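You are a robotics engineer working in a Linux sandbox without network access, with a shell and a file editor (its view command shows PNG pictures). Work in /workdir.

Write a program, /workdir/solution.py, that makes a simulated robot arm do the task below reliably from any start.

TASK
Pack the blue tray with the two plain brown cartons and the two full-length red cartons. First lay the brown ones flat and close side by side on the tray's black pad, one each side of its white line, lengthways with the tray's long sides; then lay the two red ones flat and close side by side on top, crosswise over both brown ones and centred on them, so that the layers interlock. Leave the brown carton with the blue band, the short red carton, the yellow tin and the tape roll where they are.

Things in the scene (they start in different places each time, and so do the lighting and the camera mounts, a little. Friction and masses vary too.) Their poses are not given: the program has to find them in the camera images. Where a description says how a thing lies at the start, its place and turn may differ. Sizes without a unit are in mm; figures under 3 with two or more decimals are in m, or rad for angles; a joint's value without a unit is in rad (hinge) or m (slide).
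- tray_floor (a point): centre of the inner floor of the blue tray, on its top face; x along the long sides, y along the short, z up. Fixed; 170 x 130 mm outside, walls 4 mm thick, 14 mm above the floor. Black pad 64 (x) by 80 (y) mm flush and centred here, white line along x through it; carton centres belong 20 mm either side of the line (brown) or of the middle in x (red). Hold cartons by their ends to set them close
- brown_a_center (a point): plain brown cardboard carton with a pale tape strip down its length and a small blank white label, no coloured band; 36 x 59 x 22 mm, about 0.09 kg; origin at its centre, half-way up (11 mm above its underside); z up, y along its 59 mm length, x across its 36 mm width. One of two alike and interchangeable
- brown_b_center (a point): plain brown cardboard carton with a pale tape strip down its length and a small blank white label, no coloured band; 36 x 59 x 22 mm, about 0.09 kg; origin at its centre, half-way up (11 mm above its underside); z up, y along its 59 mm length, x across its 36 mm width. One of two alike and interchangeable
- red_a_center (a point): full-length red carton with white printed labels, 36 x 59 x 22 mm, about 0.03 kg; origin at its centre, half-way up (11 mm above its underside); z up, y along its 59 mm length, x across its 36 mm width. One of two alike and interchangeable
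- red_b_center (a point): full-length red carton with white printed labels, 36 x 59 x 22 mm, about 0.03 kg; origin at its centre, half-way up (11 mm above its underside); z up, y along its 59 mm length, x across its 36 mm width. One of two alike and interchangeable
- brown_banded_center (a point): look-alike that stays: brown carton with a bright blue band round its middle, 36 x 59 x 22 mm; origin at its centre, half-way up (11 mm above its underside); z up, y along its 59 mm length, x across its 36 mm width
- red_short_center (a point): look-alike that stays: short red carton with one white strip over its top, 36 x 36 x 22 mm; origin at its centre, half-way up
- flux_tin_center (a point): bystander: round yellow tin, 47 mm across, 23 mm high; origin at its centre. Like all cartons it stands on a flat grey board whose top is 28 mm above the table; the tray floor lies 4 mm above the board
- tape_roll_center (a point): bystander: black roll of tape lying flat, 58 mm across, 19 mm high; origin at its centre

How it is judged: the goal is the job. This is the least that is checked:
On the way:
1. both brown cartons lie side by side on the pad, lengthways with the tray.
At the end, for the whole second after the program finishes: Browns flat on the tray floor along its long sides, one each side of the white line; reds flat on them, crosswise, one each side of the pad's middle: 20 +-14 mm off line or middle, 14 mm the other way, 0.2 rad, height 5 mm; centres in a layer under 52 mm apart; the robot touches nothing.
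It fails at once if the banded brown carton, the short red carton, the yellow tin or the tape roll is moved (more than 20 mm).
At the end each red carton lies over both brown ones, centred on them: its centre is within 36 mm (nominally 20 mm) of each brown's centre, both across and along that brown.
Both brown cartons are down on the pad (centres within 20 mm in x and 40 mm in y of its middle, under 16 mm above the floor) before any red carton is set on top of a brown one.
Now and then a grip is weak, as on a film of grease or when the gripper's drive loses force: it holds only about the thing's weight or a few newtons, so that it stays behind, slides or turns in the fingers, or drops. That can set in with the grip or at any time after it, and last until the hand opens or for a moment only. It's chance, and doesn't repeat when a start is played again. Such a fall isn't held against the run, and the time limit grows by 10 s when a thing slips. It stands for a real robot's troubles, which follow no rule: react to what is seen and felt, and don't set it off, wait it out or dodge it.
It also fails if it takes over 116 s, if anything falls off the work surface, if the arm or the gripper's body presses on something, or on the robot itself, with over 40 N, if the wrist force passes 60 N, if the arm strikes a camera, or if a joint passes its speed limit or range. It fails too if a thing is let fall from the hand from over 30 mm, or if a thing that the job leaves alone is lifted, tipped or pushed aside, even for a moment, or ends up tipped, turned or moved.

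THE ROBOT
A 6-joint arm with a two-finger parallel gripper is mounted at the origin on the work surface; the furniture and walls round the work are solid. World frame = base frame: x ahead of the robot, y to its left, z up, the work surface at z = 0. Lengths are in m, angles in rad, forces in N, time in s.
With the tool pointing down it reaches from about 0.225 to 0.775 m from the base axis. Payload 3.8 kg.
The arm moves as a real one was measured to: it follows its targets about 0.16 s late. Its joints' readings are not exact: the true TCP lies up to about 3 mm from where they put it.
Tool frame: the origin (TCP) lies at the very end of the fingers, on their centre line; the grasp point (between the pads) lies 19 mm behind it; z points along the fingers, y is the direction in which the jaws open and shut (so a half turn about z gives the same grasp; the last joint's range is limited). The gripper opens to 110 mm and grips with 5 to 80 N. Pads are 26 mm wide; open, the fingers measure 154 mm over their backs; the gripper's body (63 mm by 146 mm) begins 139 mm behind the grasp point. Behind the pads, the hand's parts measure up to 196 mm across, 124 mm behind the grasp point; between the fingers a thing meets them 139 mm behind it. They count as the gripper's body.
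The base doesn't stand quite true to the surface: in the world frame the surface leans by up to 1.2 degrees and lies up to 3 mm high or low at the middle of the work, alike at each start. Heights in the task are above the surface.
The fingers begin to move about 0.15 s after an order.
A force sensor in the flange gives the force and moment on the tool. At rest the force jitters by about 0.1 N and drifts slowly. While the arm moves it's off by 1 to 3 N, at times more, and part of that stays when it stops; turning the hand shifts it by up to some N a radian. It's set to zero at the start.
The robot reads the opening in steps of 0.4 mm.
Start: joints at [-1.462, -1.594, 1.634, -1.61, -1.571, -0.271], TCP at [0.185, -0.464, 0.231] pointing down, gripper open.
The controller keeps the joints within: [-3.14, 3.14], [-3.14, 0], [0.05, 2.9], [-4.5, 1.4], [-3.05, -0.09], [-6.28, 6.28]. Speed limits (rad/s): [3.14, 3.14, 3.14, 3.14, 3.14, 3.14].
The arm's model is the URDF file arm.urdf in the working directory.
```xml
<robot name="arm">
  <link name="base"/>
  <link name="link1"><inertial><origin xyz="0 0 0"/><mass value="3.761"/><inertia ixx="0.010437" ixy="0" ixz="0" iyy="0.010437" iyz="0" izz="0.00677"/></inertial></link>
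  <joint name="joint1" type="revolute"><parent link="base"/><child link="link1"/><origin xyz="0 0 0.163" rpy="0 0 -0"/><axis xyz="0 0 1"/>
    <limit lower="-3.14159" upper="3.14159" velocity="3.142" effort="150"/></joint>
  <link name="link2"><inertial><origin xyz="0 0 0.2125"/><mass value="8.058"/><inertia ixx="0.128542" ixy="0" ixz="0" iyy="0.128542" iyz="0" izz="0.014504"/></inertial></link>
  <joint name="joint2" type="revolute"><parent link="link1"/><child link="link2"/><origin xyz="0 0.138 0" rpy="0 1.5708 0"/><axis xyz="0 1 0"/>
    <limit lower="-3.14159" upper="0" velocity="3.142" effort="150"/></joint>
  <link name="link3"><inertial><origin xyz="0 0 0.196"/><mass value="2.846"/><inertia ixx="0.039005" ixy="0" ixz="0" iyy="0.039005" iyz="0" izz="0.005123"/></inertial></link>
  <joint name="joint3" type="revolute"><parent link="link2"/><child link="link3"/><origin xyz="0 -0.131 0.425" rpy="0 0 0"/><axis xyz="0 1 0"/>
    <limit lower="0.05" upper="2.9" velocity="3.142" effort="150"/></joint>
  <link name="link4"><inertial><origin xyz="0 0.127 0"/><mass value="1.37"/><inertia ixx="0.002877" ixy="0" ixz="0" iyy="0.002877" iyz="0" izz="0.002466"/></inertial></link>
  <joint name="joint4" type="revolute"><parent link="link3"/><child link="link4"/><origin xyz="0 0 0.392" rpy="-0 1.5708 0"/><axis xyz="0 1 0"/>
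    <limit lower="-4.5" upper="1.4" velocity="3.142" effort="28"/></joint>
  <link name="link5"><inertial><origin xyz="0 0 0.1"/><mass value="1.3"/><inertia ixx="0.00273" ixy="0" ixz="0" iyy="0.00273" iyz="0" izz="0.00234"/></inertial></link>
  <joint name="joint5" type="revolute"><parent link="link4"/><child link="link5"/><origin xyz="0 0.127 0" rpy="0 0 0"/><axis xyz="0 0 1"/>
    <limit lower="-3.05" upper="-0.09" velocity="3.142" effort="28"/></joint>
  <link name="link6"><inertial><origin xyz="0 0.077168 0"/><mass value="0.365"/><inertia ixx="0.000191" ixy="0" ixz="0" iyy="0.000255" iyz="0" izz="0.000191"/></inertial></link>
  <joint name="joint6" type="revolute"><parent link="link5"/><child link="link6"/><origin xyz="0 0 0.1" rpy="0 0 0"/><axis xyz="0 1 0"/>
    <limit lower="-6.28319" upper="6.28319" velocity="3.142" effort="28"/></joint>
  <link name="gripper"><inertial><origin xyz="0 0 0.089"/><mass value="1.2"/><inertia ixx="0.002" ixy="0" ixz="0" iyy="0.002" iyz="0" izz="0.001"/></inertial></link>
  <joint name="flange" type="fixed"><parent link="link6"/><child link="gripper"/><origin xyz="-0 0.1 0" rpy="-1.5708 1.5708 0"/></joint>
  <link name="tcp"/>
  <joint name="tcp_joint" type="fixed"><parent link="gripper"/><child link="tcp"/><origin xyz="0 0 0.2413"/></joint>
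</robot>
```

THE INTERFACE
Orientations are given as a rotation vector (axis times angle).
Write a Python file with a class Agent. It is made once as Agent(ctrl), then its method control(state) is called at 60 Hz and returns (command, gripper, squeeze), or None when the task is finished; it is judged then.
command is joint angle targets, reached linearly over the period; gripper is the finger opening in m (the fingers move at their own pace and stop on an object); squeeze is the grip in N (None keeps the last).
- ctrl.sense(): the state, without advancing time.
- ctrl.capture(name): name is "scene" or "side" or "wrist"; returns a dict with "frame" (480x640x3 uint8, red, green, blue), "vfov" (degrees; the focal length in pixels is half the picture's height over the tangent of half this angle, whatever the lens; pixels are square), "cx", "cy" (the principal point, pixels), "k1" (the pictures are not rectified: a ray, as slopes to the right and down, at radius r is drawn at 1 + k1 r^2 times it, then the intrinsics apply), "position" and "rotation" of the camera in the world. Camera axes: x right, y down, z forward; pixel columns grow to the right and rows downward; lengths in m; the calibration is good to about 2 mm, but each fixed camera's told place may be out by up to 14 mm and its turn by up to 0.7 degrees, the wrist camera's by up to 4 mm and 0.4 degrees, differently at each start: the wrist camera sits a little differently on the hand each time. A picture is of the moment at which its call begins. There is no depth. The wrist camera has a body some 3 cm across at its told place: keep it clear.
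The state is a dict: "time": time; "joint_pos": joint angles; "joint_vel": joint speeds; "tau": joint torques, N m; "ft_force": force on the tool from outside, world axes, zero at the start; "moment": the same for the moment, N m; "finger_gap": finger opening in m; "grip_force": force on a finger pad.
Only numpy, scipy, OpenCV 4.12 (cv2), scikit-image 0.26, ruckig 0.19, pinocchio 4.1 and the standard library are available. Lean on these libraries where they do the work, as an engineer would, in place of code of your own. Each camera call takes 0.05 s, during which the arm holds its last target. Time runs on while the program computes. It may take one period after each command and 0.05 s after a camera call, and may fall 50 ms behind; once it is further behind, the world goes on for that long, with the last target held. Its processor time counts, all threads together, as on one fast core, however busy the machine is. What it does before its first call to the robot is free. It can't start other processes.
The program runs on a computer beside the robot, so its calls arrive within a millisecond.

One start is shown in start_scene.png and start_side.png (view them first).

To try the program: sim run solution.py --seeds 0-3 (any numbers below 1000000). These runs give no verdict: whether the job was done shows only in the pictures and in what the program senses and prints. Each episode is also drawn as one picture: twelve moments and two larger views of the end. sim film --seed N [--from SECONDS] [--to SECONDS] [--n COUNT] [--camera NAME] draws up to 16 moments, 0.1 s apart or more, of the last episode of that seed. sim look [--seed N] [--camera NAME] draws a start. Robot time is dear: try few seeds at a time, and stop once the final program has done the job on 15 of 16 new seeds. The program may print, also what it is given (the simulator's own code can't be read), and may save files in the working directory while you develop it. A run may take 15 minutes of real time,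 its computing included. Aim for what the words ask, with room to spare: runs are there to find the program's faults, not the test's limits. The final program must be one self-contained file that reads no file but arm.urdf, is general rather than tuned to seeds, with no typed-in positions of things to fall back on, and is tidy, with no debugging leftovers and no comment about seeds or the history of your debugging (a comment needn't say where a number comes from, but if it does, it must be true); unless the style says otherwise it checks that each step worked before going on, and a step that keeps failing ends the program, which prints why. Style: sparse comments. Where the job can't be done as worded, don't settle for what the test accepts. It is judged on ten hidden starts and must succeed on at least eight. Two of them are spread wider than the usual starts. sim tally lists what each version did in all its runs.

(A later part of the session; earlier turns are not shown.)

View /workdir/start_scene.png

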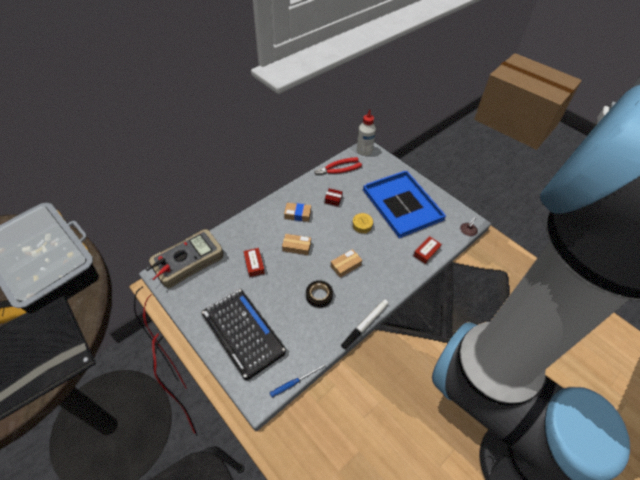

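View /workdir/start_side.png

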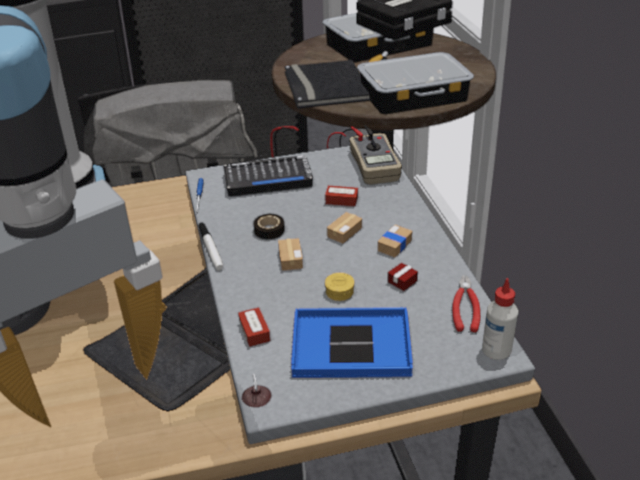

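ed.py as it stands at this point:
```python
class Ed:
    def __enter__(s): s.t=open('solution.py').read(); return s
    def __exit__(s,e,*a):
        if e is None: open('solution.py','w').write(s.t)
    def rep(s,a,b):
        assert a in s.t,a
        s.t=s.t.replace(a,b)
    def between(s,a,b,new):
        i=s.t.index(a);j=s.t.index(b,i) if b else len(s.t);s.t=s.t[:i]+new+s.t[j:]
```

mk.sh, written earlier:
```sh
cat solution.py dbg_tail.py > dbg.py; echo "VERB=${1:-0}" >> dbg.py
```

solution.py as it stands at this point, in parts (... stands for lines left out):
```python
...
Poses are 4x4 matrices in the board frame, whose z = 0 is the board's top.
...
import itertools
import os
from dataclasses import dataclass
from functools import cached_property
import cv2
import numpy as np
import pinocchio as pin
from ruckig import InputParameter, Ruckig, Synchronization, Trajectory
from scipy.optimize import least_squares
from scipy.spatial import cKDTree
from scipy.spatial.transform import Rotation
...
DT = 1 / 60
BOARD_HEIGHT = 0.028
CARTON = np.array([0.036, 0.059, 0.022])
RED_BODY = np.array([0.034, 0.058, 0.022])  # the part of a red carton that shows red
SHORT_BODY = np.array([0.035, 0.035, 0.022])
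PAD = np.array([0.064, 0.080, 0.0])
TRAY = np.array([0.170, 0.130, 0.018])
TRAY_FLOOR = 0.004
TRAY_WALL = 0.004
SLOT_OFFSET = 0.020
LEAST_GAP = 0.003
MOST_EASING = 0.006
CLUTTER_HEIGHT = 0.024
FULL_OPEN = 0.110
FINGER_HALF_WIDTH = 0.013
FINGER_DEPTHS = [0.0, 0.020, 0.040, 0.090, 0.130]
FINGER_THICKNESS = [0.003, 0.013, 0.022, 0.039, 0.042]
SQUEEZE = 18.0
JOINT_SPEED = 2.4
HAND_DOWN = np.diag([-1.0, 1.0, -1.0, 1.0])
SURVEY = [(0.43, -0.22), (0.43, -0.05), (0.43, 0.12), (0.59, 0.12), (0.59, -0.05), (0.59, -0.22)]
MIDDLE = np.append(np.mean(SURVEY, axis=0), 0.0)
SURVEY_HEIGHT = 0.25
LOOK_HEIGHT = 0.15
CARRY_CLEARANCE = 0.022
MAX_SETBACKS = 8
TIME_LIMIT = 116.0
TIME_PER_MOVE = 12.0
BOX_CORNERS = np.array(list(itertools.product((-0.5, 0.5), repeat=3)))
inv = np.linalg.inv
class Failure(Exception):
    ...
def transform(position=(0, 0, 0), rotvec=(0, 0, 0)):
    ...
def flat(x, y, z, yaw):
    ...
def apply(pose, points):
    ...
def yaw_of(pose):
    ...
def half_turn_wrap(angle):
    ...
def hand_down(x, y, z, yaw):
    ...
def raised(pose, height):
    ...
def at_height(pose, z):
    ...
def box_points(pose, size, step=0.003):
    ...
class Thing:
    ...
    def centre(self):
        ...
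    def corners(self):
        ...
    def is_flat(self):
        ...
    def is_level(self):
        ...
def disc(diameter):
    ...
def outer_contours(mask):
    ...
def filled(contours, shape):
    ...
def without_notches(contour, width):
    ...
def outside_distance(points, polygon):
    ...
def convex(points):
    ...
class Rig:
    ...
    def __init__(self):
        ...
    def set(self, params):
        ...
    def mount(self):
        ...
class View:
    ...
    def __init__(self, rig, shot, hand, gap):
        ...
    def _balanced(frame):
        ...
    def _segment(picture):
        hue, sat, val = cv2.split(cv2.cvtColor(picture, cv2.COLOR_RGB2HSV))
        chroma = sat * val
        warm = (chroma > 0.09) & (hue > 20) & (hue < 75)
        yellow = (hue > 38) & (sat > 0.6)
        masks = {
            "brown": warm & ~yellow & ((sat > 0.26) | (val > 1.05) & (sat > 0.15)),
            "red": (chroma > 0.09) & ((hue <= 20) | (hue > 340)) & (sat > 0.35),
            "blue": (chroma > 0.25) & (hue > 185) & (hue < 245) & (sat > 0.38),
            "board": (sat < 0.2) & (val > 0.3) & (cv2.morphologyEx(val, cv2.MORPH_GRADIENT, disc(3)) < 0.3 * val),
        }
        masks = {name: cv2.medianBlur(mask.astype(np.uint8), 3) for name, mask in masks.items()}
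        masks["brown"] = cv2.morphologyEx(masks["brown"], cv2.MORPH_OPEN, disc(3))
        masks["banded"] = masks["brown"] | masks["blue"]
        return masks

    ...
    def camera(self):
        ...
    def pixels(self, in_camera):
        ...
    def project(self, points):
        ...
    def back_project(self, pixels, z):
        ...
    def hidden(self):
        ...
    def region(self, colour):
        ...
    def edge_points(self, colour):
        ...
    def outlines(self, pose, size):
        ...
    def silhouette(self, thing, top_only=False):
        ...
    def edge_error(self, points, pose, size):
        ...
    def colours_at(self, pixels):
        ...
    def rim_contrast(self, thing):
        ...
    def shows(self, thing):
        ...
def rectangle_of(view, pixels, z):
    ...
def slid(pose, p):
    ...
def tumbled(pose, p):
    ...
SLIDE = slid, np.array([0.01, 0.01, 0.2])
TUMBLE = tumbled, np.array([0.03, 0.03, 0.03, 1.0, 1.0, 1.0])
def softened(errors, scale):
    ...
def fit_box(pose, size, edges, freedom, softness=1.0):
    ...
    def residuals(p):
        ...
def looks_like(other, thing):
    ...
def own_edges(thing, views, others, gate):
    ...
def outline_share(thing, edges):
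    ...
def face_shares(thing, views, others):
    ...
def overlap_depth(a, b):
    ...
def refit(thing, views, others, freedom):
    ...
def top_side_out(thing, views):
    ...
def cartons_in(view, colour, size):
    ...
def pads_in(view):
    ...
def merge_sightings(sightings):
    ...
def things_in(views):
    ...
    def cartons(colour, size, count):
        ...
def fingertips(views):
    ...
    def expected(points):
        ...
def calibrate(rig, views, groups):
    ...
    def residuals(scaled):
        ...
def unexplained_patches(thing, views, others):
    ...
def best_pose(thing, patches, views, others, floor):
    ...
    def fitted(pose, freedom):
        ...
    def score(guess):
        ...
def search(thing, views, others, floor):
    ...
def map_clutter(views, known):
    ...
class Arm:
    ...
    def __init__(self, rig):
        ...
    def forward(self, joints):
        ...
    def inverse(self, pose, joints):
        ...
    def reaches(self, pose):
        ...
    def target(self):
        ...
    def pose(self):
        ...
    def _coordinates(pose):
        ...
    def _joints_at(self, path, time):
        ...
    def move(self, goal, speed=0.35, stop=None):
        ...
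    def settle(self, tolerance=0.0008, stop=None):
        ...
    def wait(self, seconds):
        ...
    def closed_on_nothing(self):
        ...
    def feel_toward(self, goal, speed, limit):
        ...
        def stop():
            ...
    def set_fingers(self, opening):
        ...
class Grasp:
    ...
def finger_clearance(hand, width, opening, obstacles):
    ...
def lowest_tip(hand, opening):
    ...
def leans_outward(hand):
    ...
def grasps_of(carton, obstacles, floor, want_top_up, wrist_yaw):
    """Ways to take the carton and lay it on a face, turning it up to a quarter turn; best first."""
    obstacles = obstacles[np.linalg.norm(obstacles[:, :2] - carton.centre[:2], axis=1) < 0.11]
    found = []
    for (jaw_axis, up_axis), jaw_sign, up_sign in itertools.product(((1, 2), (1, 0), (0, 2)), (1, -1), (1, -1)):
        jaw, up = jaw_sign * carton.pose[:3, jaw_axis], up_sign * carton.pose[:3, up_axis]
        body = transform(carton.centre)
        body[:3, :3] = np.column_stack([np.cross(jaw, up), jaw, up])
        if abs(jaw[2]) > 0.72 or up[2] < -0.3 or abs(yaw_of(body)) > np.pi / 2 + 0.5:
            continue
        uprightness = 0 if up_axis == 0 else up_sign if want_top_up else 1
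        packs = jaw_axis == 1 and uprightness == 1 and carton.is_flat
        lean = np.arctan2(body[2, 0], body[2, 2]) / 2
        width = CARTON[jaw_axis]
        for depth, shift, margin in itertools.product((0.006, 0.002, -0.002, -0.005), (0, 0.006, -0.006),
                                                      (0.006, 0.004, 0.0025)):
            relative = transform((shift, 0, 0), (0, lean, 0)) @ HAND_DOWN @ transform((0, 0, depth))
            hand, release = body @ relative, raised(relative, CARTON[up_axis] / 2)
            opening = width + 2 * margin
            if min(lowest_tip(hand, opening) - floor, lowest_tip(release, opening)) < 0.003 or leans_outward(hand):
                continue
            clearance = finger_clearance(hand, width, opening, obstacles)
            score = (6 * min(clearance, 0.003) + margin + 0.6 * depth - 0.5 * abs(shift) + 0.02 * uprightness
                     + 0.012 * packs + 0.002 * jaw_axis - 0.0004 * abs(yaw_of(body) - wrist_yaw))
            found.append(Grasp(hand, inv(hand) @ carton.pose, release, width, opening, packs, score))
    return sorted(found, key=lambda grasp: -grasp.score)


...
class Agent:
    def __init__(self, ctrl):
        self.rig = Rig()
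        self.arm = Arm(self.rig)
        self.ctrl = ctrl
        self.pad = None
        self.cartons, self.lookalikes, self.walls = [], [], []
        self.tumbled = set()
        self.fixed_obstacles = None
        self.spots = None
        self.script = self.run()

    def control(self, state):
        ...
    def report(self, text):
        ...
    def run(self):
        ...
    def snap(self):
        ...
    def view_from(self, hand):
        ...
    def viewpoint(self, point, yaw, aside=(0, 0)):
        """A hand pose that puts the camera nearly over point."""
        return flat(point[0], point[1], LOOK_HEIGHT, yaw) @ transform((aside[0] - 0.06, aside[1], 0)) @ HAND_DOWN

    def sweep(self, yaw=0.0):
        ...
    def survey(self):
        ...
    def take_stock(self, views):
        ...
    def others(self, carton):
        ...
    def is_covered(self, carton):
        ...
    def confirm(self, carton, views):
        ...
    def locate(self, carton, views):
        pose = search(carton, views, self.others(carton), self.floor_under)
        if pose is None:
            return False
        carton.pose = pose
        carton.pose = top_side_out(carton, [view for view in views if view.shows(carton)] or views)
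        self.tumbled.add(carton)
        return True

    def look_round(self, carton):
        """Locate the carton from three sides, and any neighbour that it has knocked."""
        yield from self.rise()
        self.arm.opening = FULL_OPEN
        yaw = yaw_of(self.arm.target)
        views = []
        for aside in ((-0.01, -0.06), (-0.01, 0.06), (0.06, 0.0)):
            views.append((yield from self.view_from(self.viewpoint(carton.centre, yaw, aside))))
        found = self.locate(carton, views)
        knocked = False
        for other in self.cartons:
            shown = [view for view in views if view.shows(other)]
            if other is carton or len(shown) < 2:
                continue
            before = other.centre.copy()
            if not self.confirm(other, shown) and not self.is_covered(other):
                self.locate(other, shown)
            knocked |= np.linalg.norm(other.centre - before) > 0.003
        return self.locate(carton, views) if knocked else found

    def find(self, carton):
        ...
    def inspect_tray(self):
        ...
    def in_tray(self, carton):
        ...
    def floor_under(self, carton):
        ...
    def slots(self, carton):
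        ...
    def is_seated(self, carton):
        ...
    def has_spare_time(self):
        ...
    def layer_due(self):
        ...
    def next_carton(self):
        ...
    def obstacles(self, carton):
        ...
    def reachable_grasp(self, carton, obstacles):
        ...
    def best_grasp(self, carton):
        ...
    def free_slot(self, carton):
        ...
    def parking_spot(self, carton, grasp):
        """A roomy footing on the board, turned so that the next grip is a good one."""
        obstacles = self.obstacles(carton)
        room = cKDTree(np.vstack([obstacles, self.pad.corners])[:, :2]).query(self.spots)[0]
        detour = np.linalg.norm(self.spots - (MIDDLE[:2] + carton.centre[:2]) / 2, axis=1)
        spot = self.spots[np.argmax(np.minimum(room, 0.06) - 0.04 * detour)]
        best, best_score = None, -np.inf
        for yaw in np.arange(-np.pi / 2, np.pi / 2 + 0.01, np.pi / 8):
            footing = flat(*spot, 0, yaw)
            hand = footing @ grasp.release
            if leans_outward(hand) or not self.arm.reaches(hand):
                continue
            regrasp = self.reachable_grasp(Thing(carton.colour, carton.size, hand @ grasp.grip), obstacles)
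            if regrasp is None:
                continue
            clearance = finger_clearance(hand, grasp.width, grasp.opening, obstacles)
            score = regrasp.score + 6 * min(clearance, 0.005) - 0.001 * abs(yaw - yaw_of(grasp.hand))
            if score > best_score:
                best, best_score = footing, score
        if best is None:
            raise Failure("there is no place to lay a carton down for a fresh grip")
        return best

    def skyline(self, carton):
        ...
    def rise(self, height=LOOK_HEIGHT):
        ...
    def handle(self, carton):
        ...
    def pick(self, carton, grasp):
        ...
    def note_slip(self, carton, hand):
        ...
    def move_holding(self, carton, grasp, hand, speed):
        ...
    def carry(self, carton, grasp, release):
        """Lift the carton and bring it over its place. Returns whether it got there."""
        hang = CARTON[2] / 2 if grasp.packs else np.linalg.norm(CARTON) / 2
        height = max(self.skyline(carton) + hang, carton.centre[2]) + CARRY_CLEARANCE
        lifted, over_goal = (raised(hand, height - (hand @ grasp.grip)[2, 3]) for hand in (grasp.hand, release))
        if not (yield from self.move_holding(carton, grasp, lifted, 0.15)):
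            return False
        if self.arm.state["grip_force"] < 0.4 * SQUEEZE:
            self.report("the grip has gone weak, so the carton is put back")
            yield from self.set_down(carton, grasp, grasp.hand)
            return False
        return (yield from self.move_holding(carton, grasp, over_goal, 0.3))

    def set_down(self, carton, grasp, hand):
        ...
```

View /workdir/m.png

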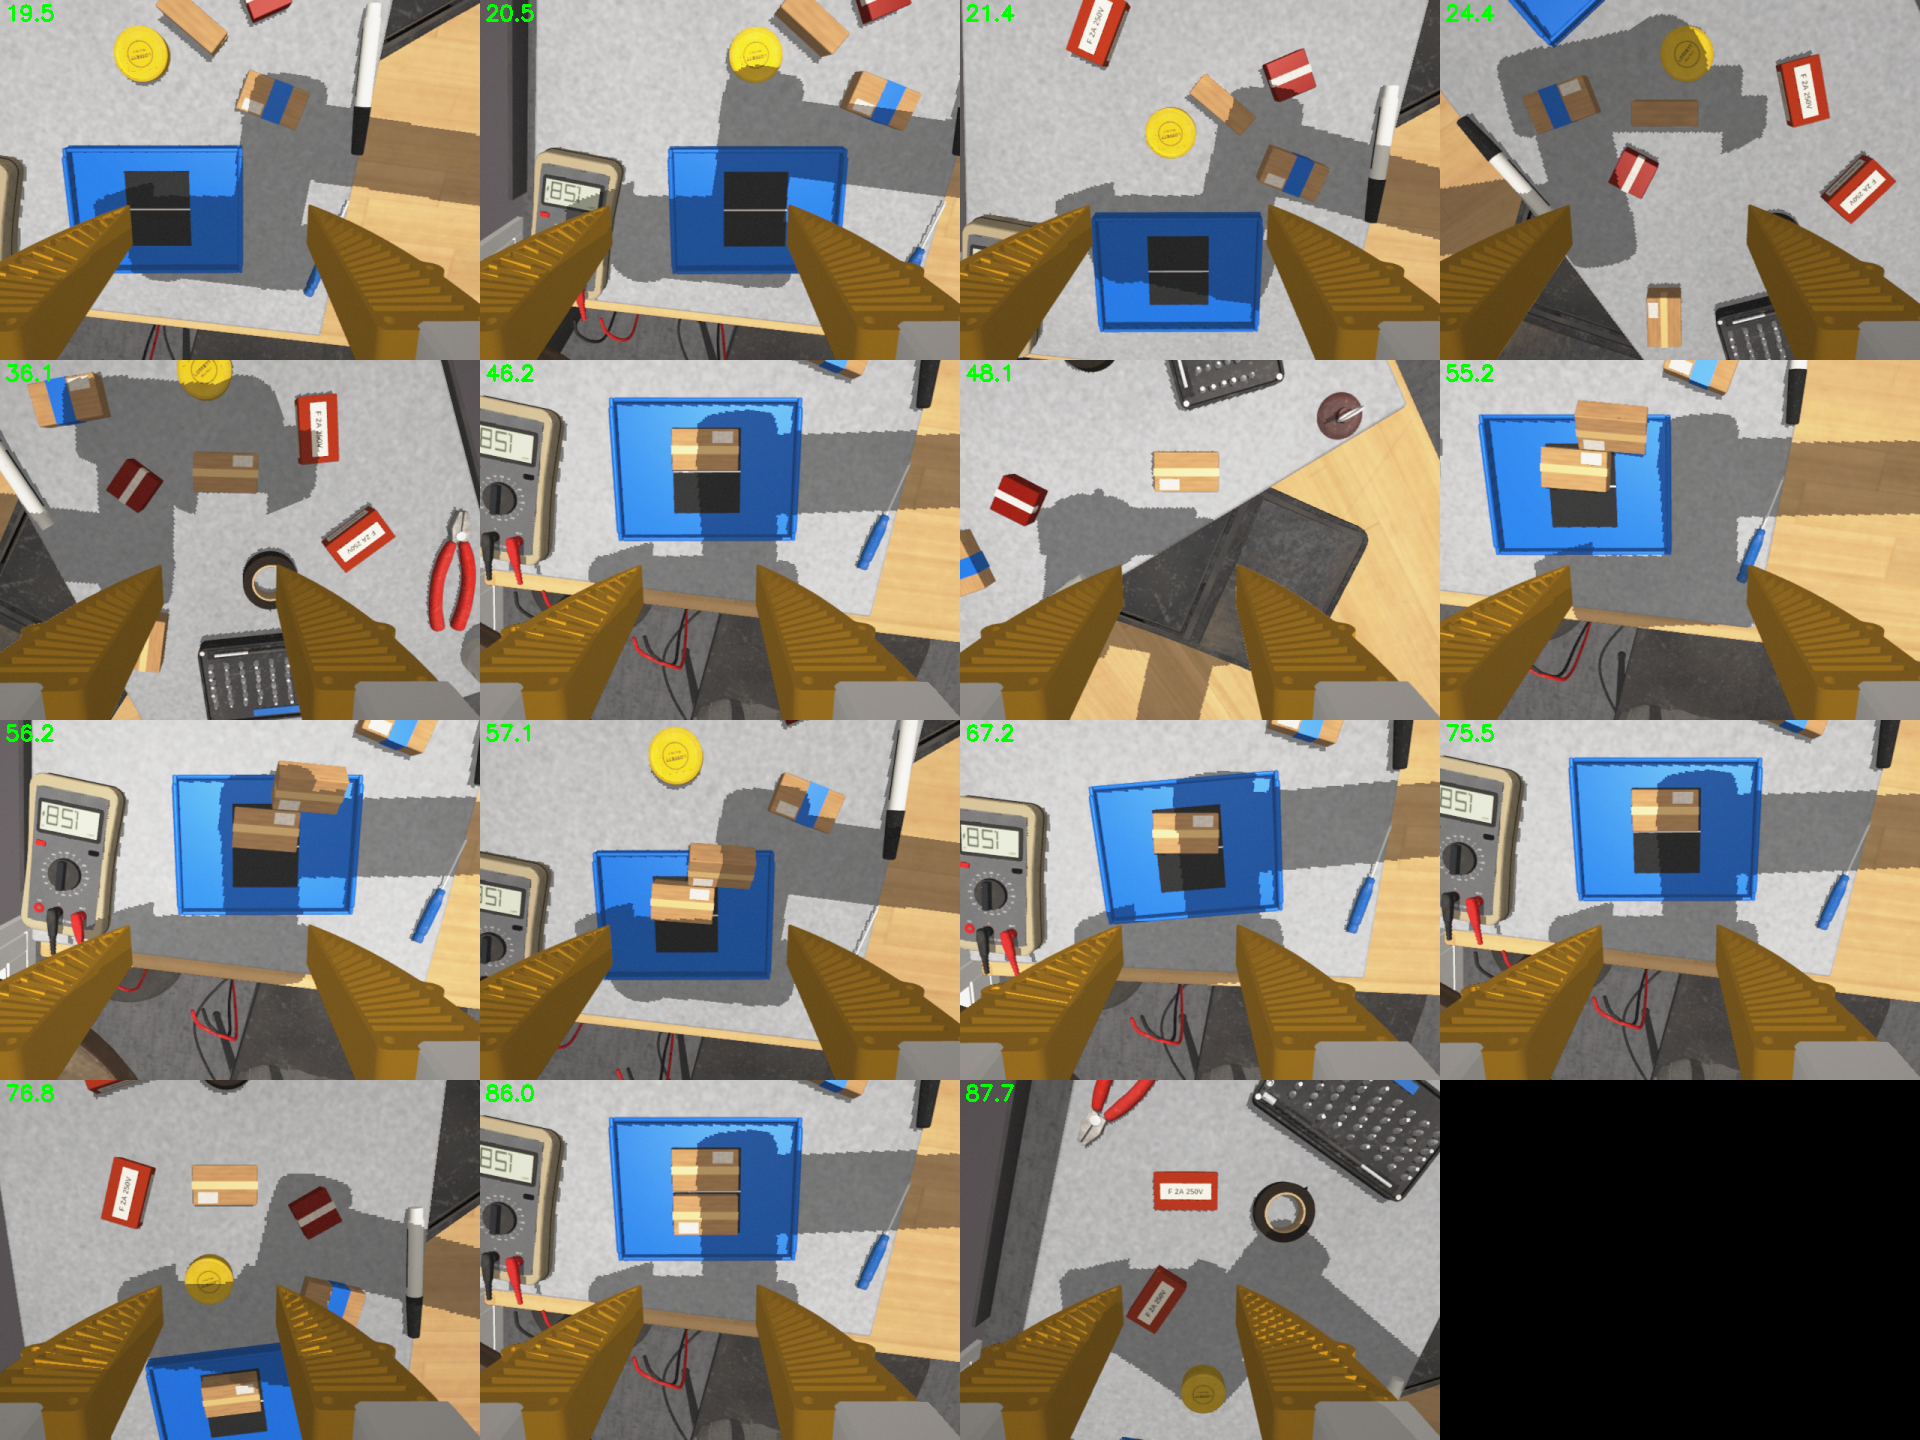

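```bash
cd /workdir; python3 - <<'E'
from ed import Ed
with Ed() as e:
    e.rep('self.tumbled','self.dropped')
    e.rep('''        masks = {
            "brown"''','''        smooth = cv2.morphologyEx(val, cv2.MORPH_GRADIENT, disc(3)) < 0.3 * val
        masks = {
            "brown"''')
    e.rep('(val > 0.3) & (cv2.morphologyEx(val, cv2.MORPH_GRADIENT, disc(3)) < 0.3 * val),','(val > 0.3) & smooth,')
    e.rep('''    for (jaw_axis, up_axis), jaw_sign, up_sign in itertools.product(((1, 2), (1, 0), (0, 2)), (1, -1), (1, -1)):
''','''    axis_pairs = ((1, 2), (1, 0), (0, 2))
    for (jaw_axis, up_axis), jaw_sign, up_sign in itertools.product(axis_pairs, (1, -1), (1, -1)):
''')
    e.rep('''            if min(lowest_tip(hand, opening) - floor, lowest_tip(release, opening)) < 0.003 or leans_outward(hand):
''','''            tip_height = min(lowest_tip(hand, opening) - floor, lowest_tip(release, opening))
            if tip_height < 0.003 or leans_outward(hand):
''')
    e.rep('''        return flat(point[0], point[1], LOOK_HEIGHT, yaw) @ transform((aside[0] - 0.06, aside[1], 0)) @ HAND_DOWN
''','''        return flat(*point[:2], LOOK_HEIGHT, yaw) @ transform((aside[0] - 0.06, aside[1], 0)) @ HAND_DOWN
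''')
    e.rep('''        lifted, over_goal = (raised(hand, height - (hand @ grasp.grip)[2, 3]) for hand in (grasp.hand, release))
''','''        lifted = raised(grasp.hand, height - carton.centre[2])
        over_goal = raised(release, height - (release @ grasp.grip)[2, 3])
''')
    e.rep('cKDTree(np.vstack([obstacles, self.pad.corners])[:, :2])','cKDTree(np.vstack([obstacles, box_points(self.pad.pose, PAD)])[:, :2])')
    e.rep('''        carton.pose = pose
        carton.pose = top_side_out(carton, [view for view in views if view.shows(carton)] or views)
''','''        found = Thing(carton.colour, carton.size, pose)
        carton.pose = top_side_out(found, [view for view in views if view.shows(found)] or views)
''')
    e.rep('''        """Locate the carton from three sides, and any neighbour that it has knocked."""''','''        """Locate the carton from three viewpoints, and any neighbour that it has knocked."""''')
E
awk 'length>110{print FNR": "length}' solution.py; python3 -m pyflakes solution.py 2>/dev/null; sh mk.sh; cp dbg.py inj.py; cat >> inj.py <<'E'
_ti=things_in; _n=[0]
def things_in(v):
    _n[0]+=1; r=_ti(v)
    return r if _n[0]>1 else (r[0],r[1][:3],r[2])
_A2=Agent
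class Agent(_A2):
    k=0; lr=0; fake=False
    def carry(s,c,g,r):
        s.k+=1; s.fake=s.k==2
        x=yield from super().carry(c,g,r); s.fake=False; return x
    def look_round(s,c):
        s.lr+=1
        if s.lr==1: yield from s.rise(); s.arm.opening=FULL_OPEN; return False
        return (yield from super().look_round(c))
    def control(s,st):
        return super().control(dict(st,grip_force=2.) if s.fake else st)
E
sim run inj.py --seeds 12
```

```text
seed 12: ran (79.34 s, 1.89 s of it while the program computed)
  peaks (forces smoothed over 0.04 s; joint_speed as a share of its limit): {'wrist_N': 9.18, 'joint_speed': 0.57}
  printed:
    rig [-0.1266  0.3728  4.1731  0.8819  4.4817 -2.9271  0.2478 -7.6422 11.7664] pad [ 0.5685 -0.2515  0.004 ] 0.09 lookalikes 2
     29.1 s  brown carton set in the tray
     35.4 s  the brown carton slipped out of the hand
     35.4 s  looking for a brown carton
       found [0.5371 0.0915 0.011 ] up [0. 0. 1.]
     56.4 s  brown carton set in the tray
     66.0 s  red carton set in the tray
     76.8 s  red carton set in the tray
     77.9 s  all four cartons are seen in place
       end brown [ 0.7 19.7 11. ] 1.568;   end brown [  0.4 -19.6  11. ] 1.57;   end red [-20.4  -0.6  33. ] 0.005;   end red [20.3 -0.7 33. ] 0.001;
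     data/r2863297180.pkl
seed 12 drawn, picture: /workdir/pics/film_21_12.png
1 run
```

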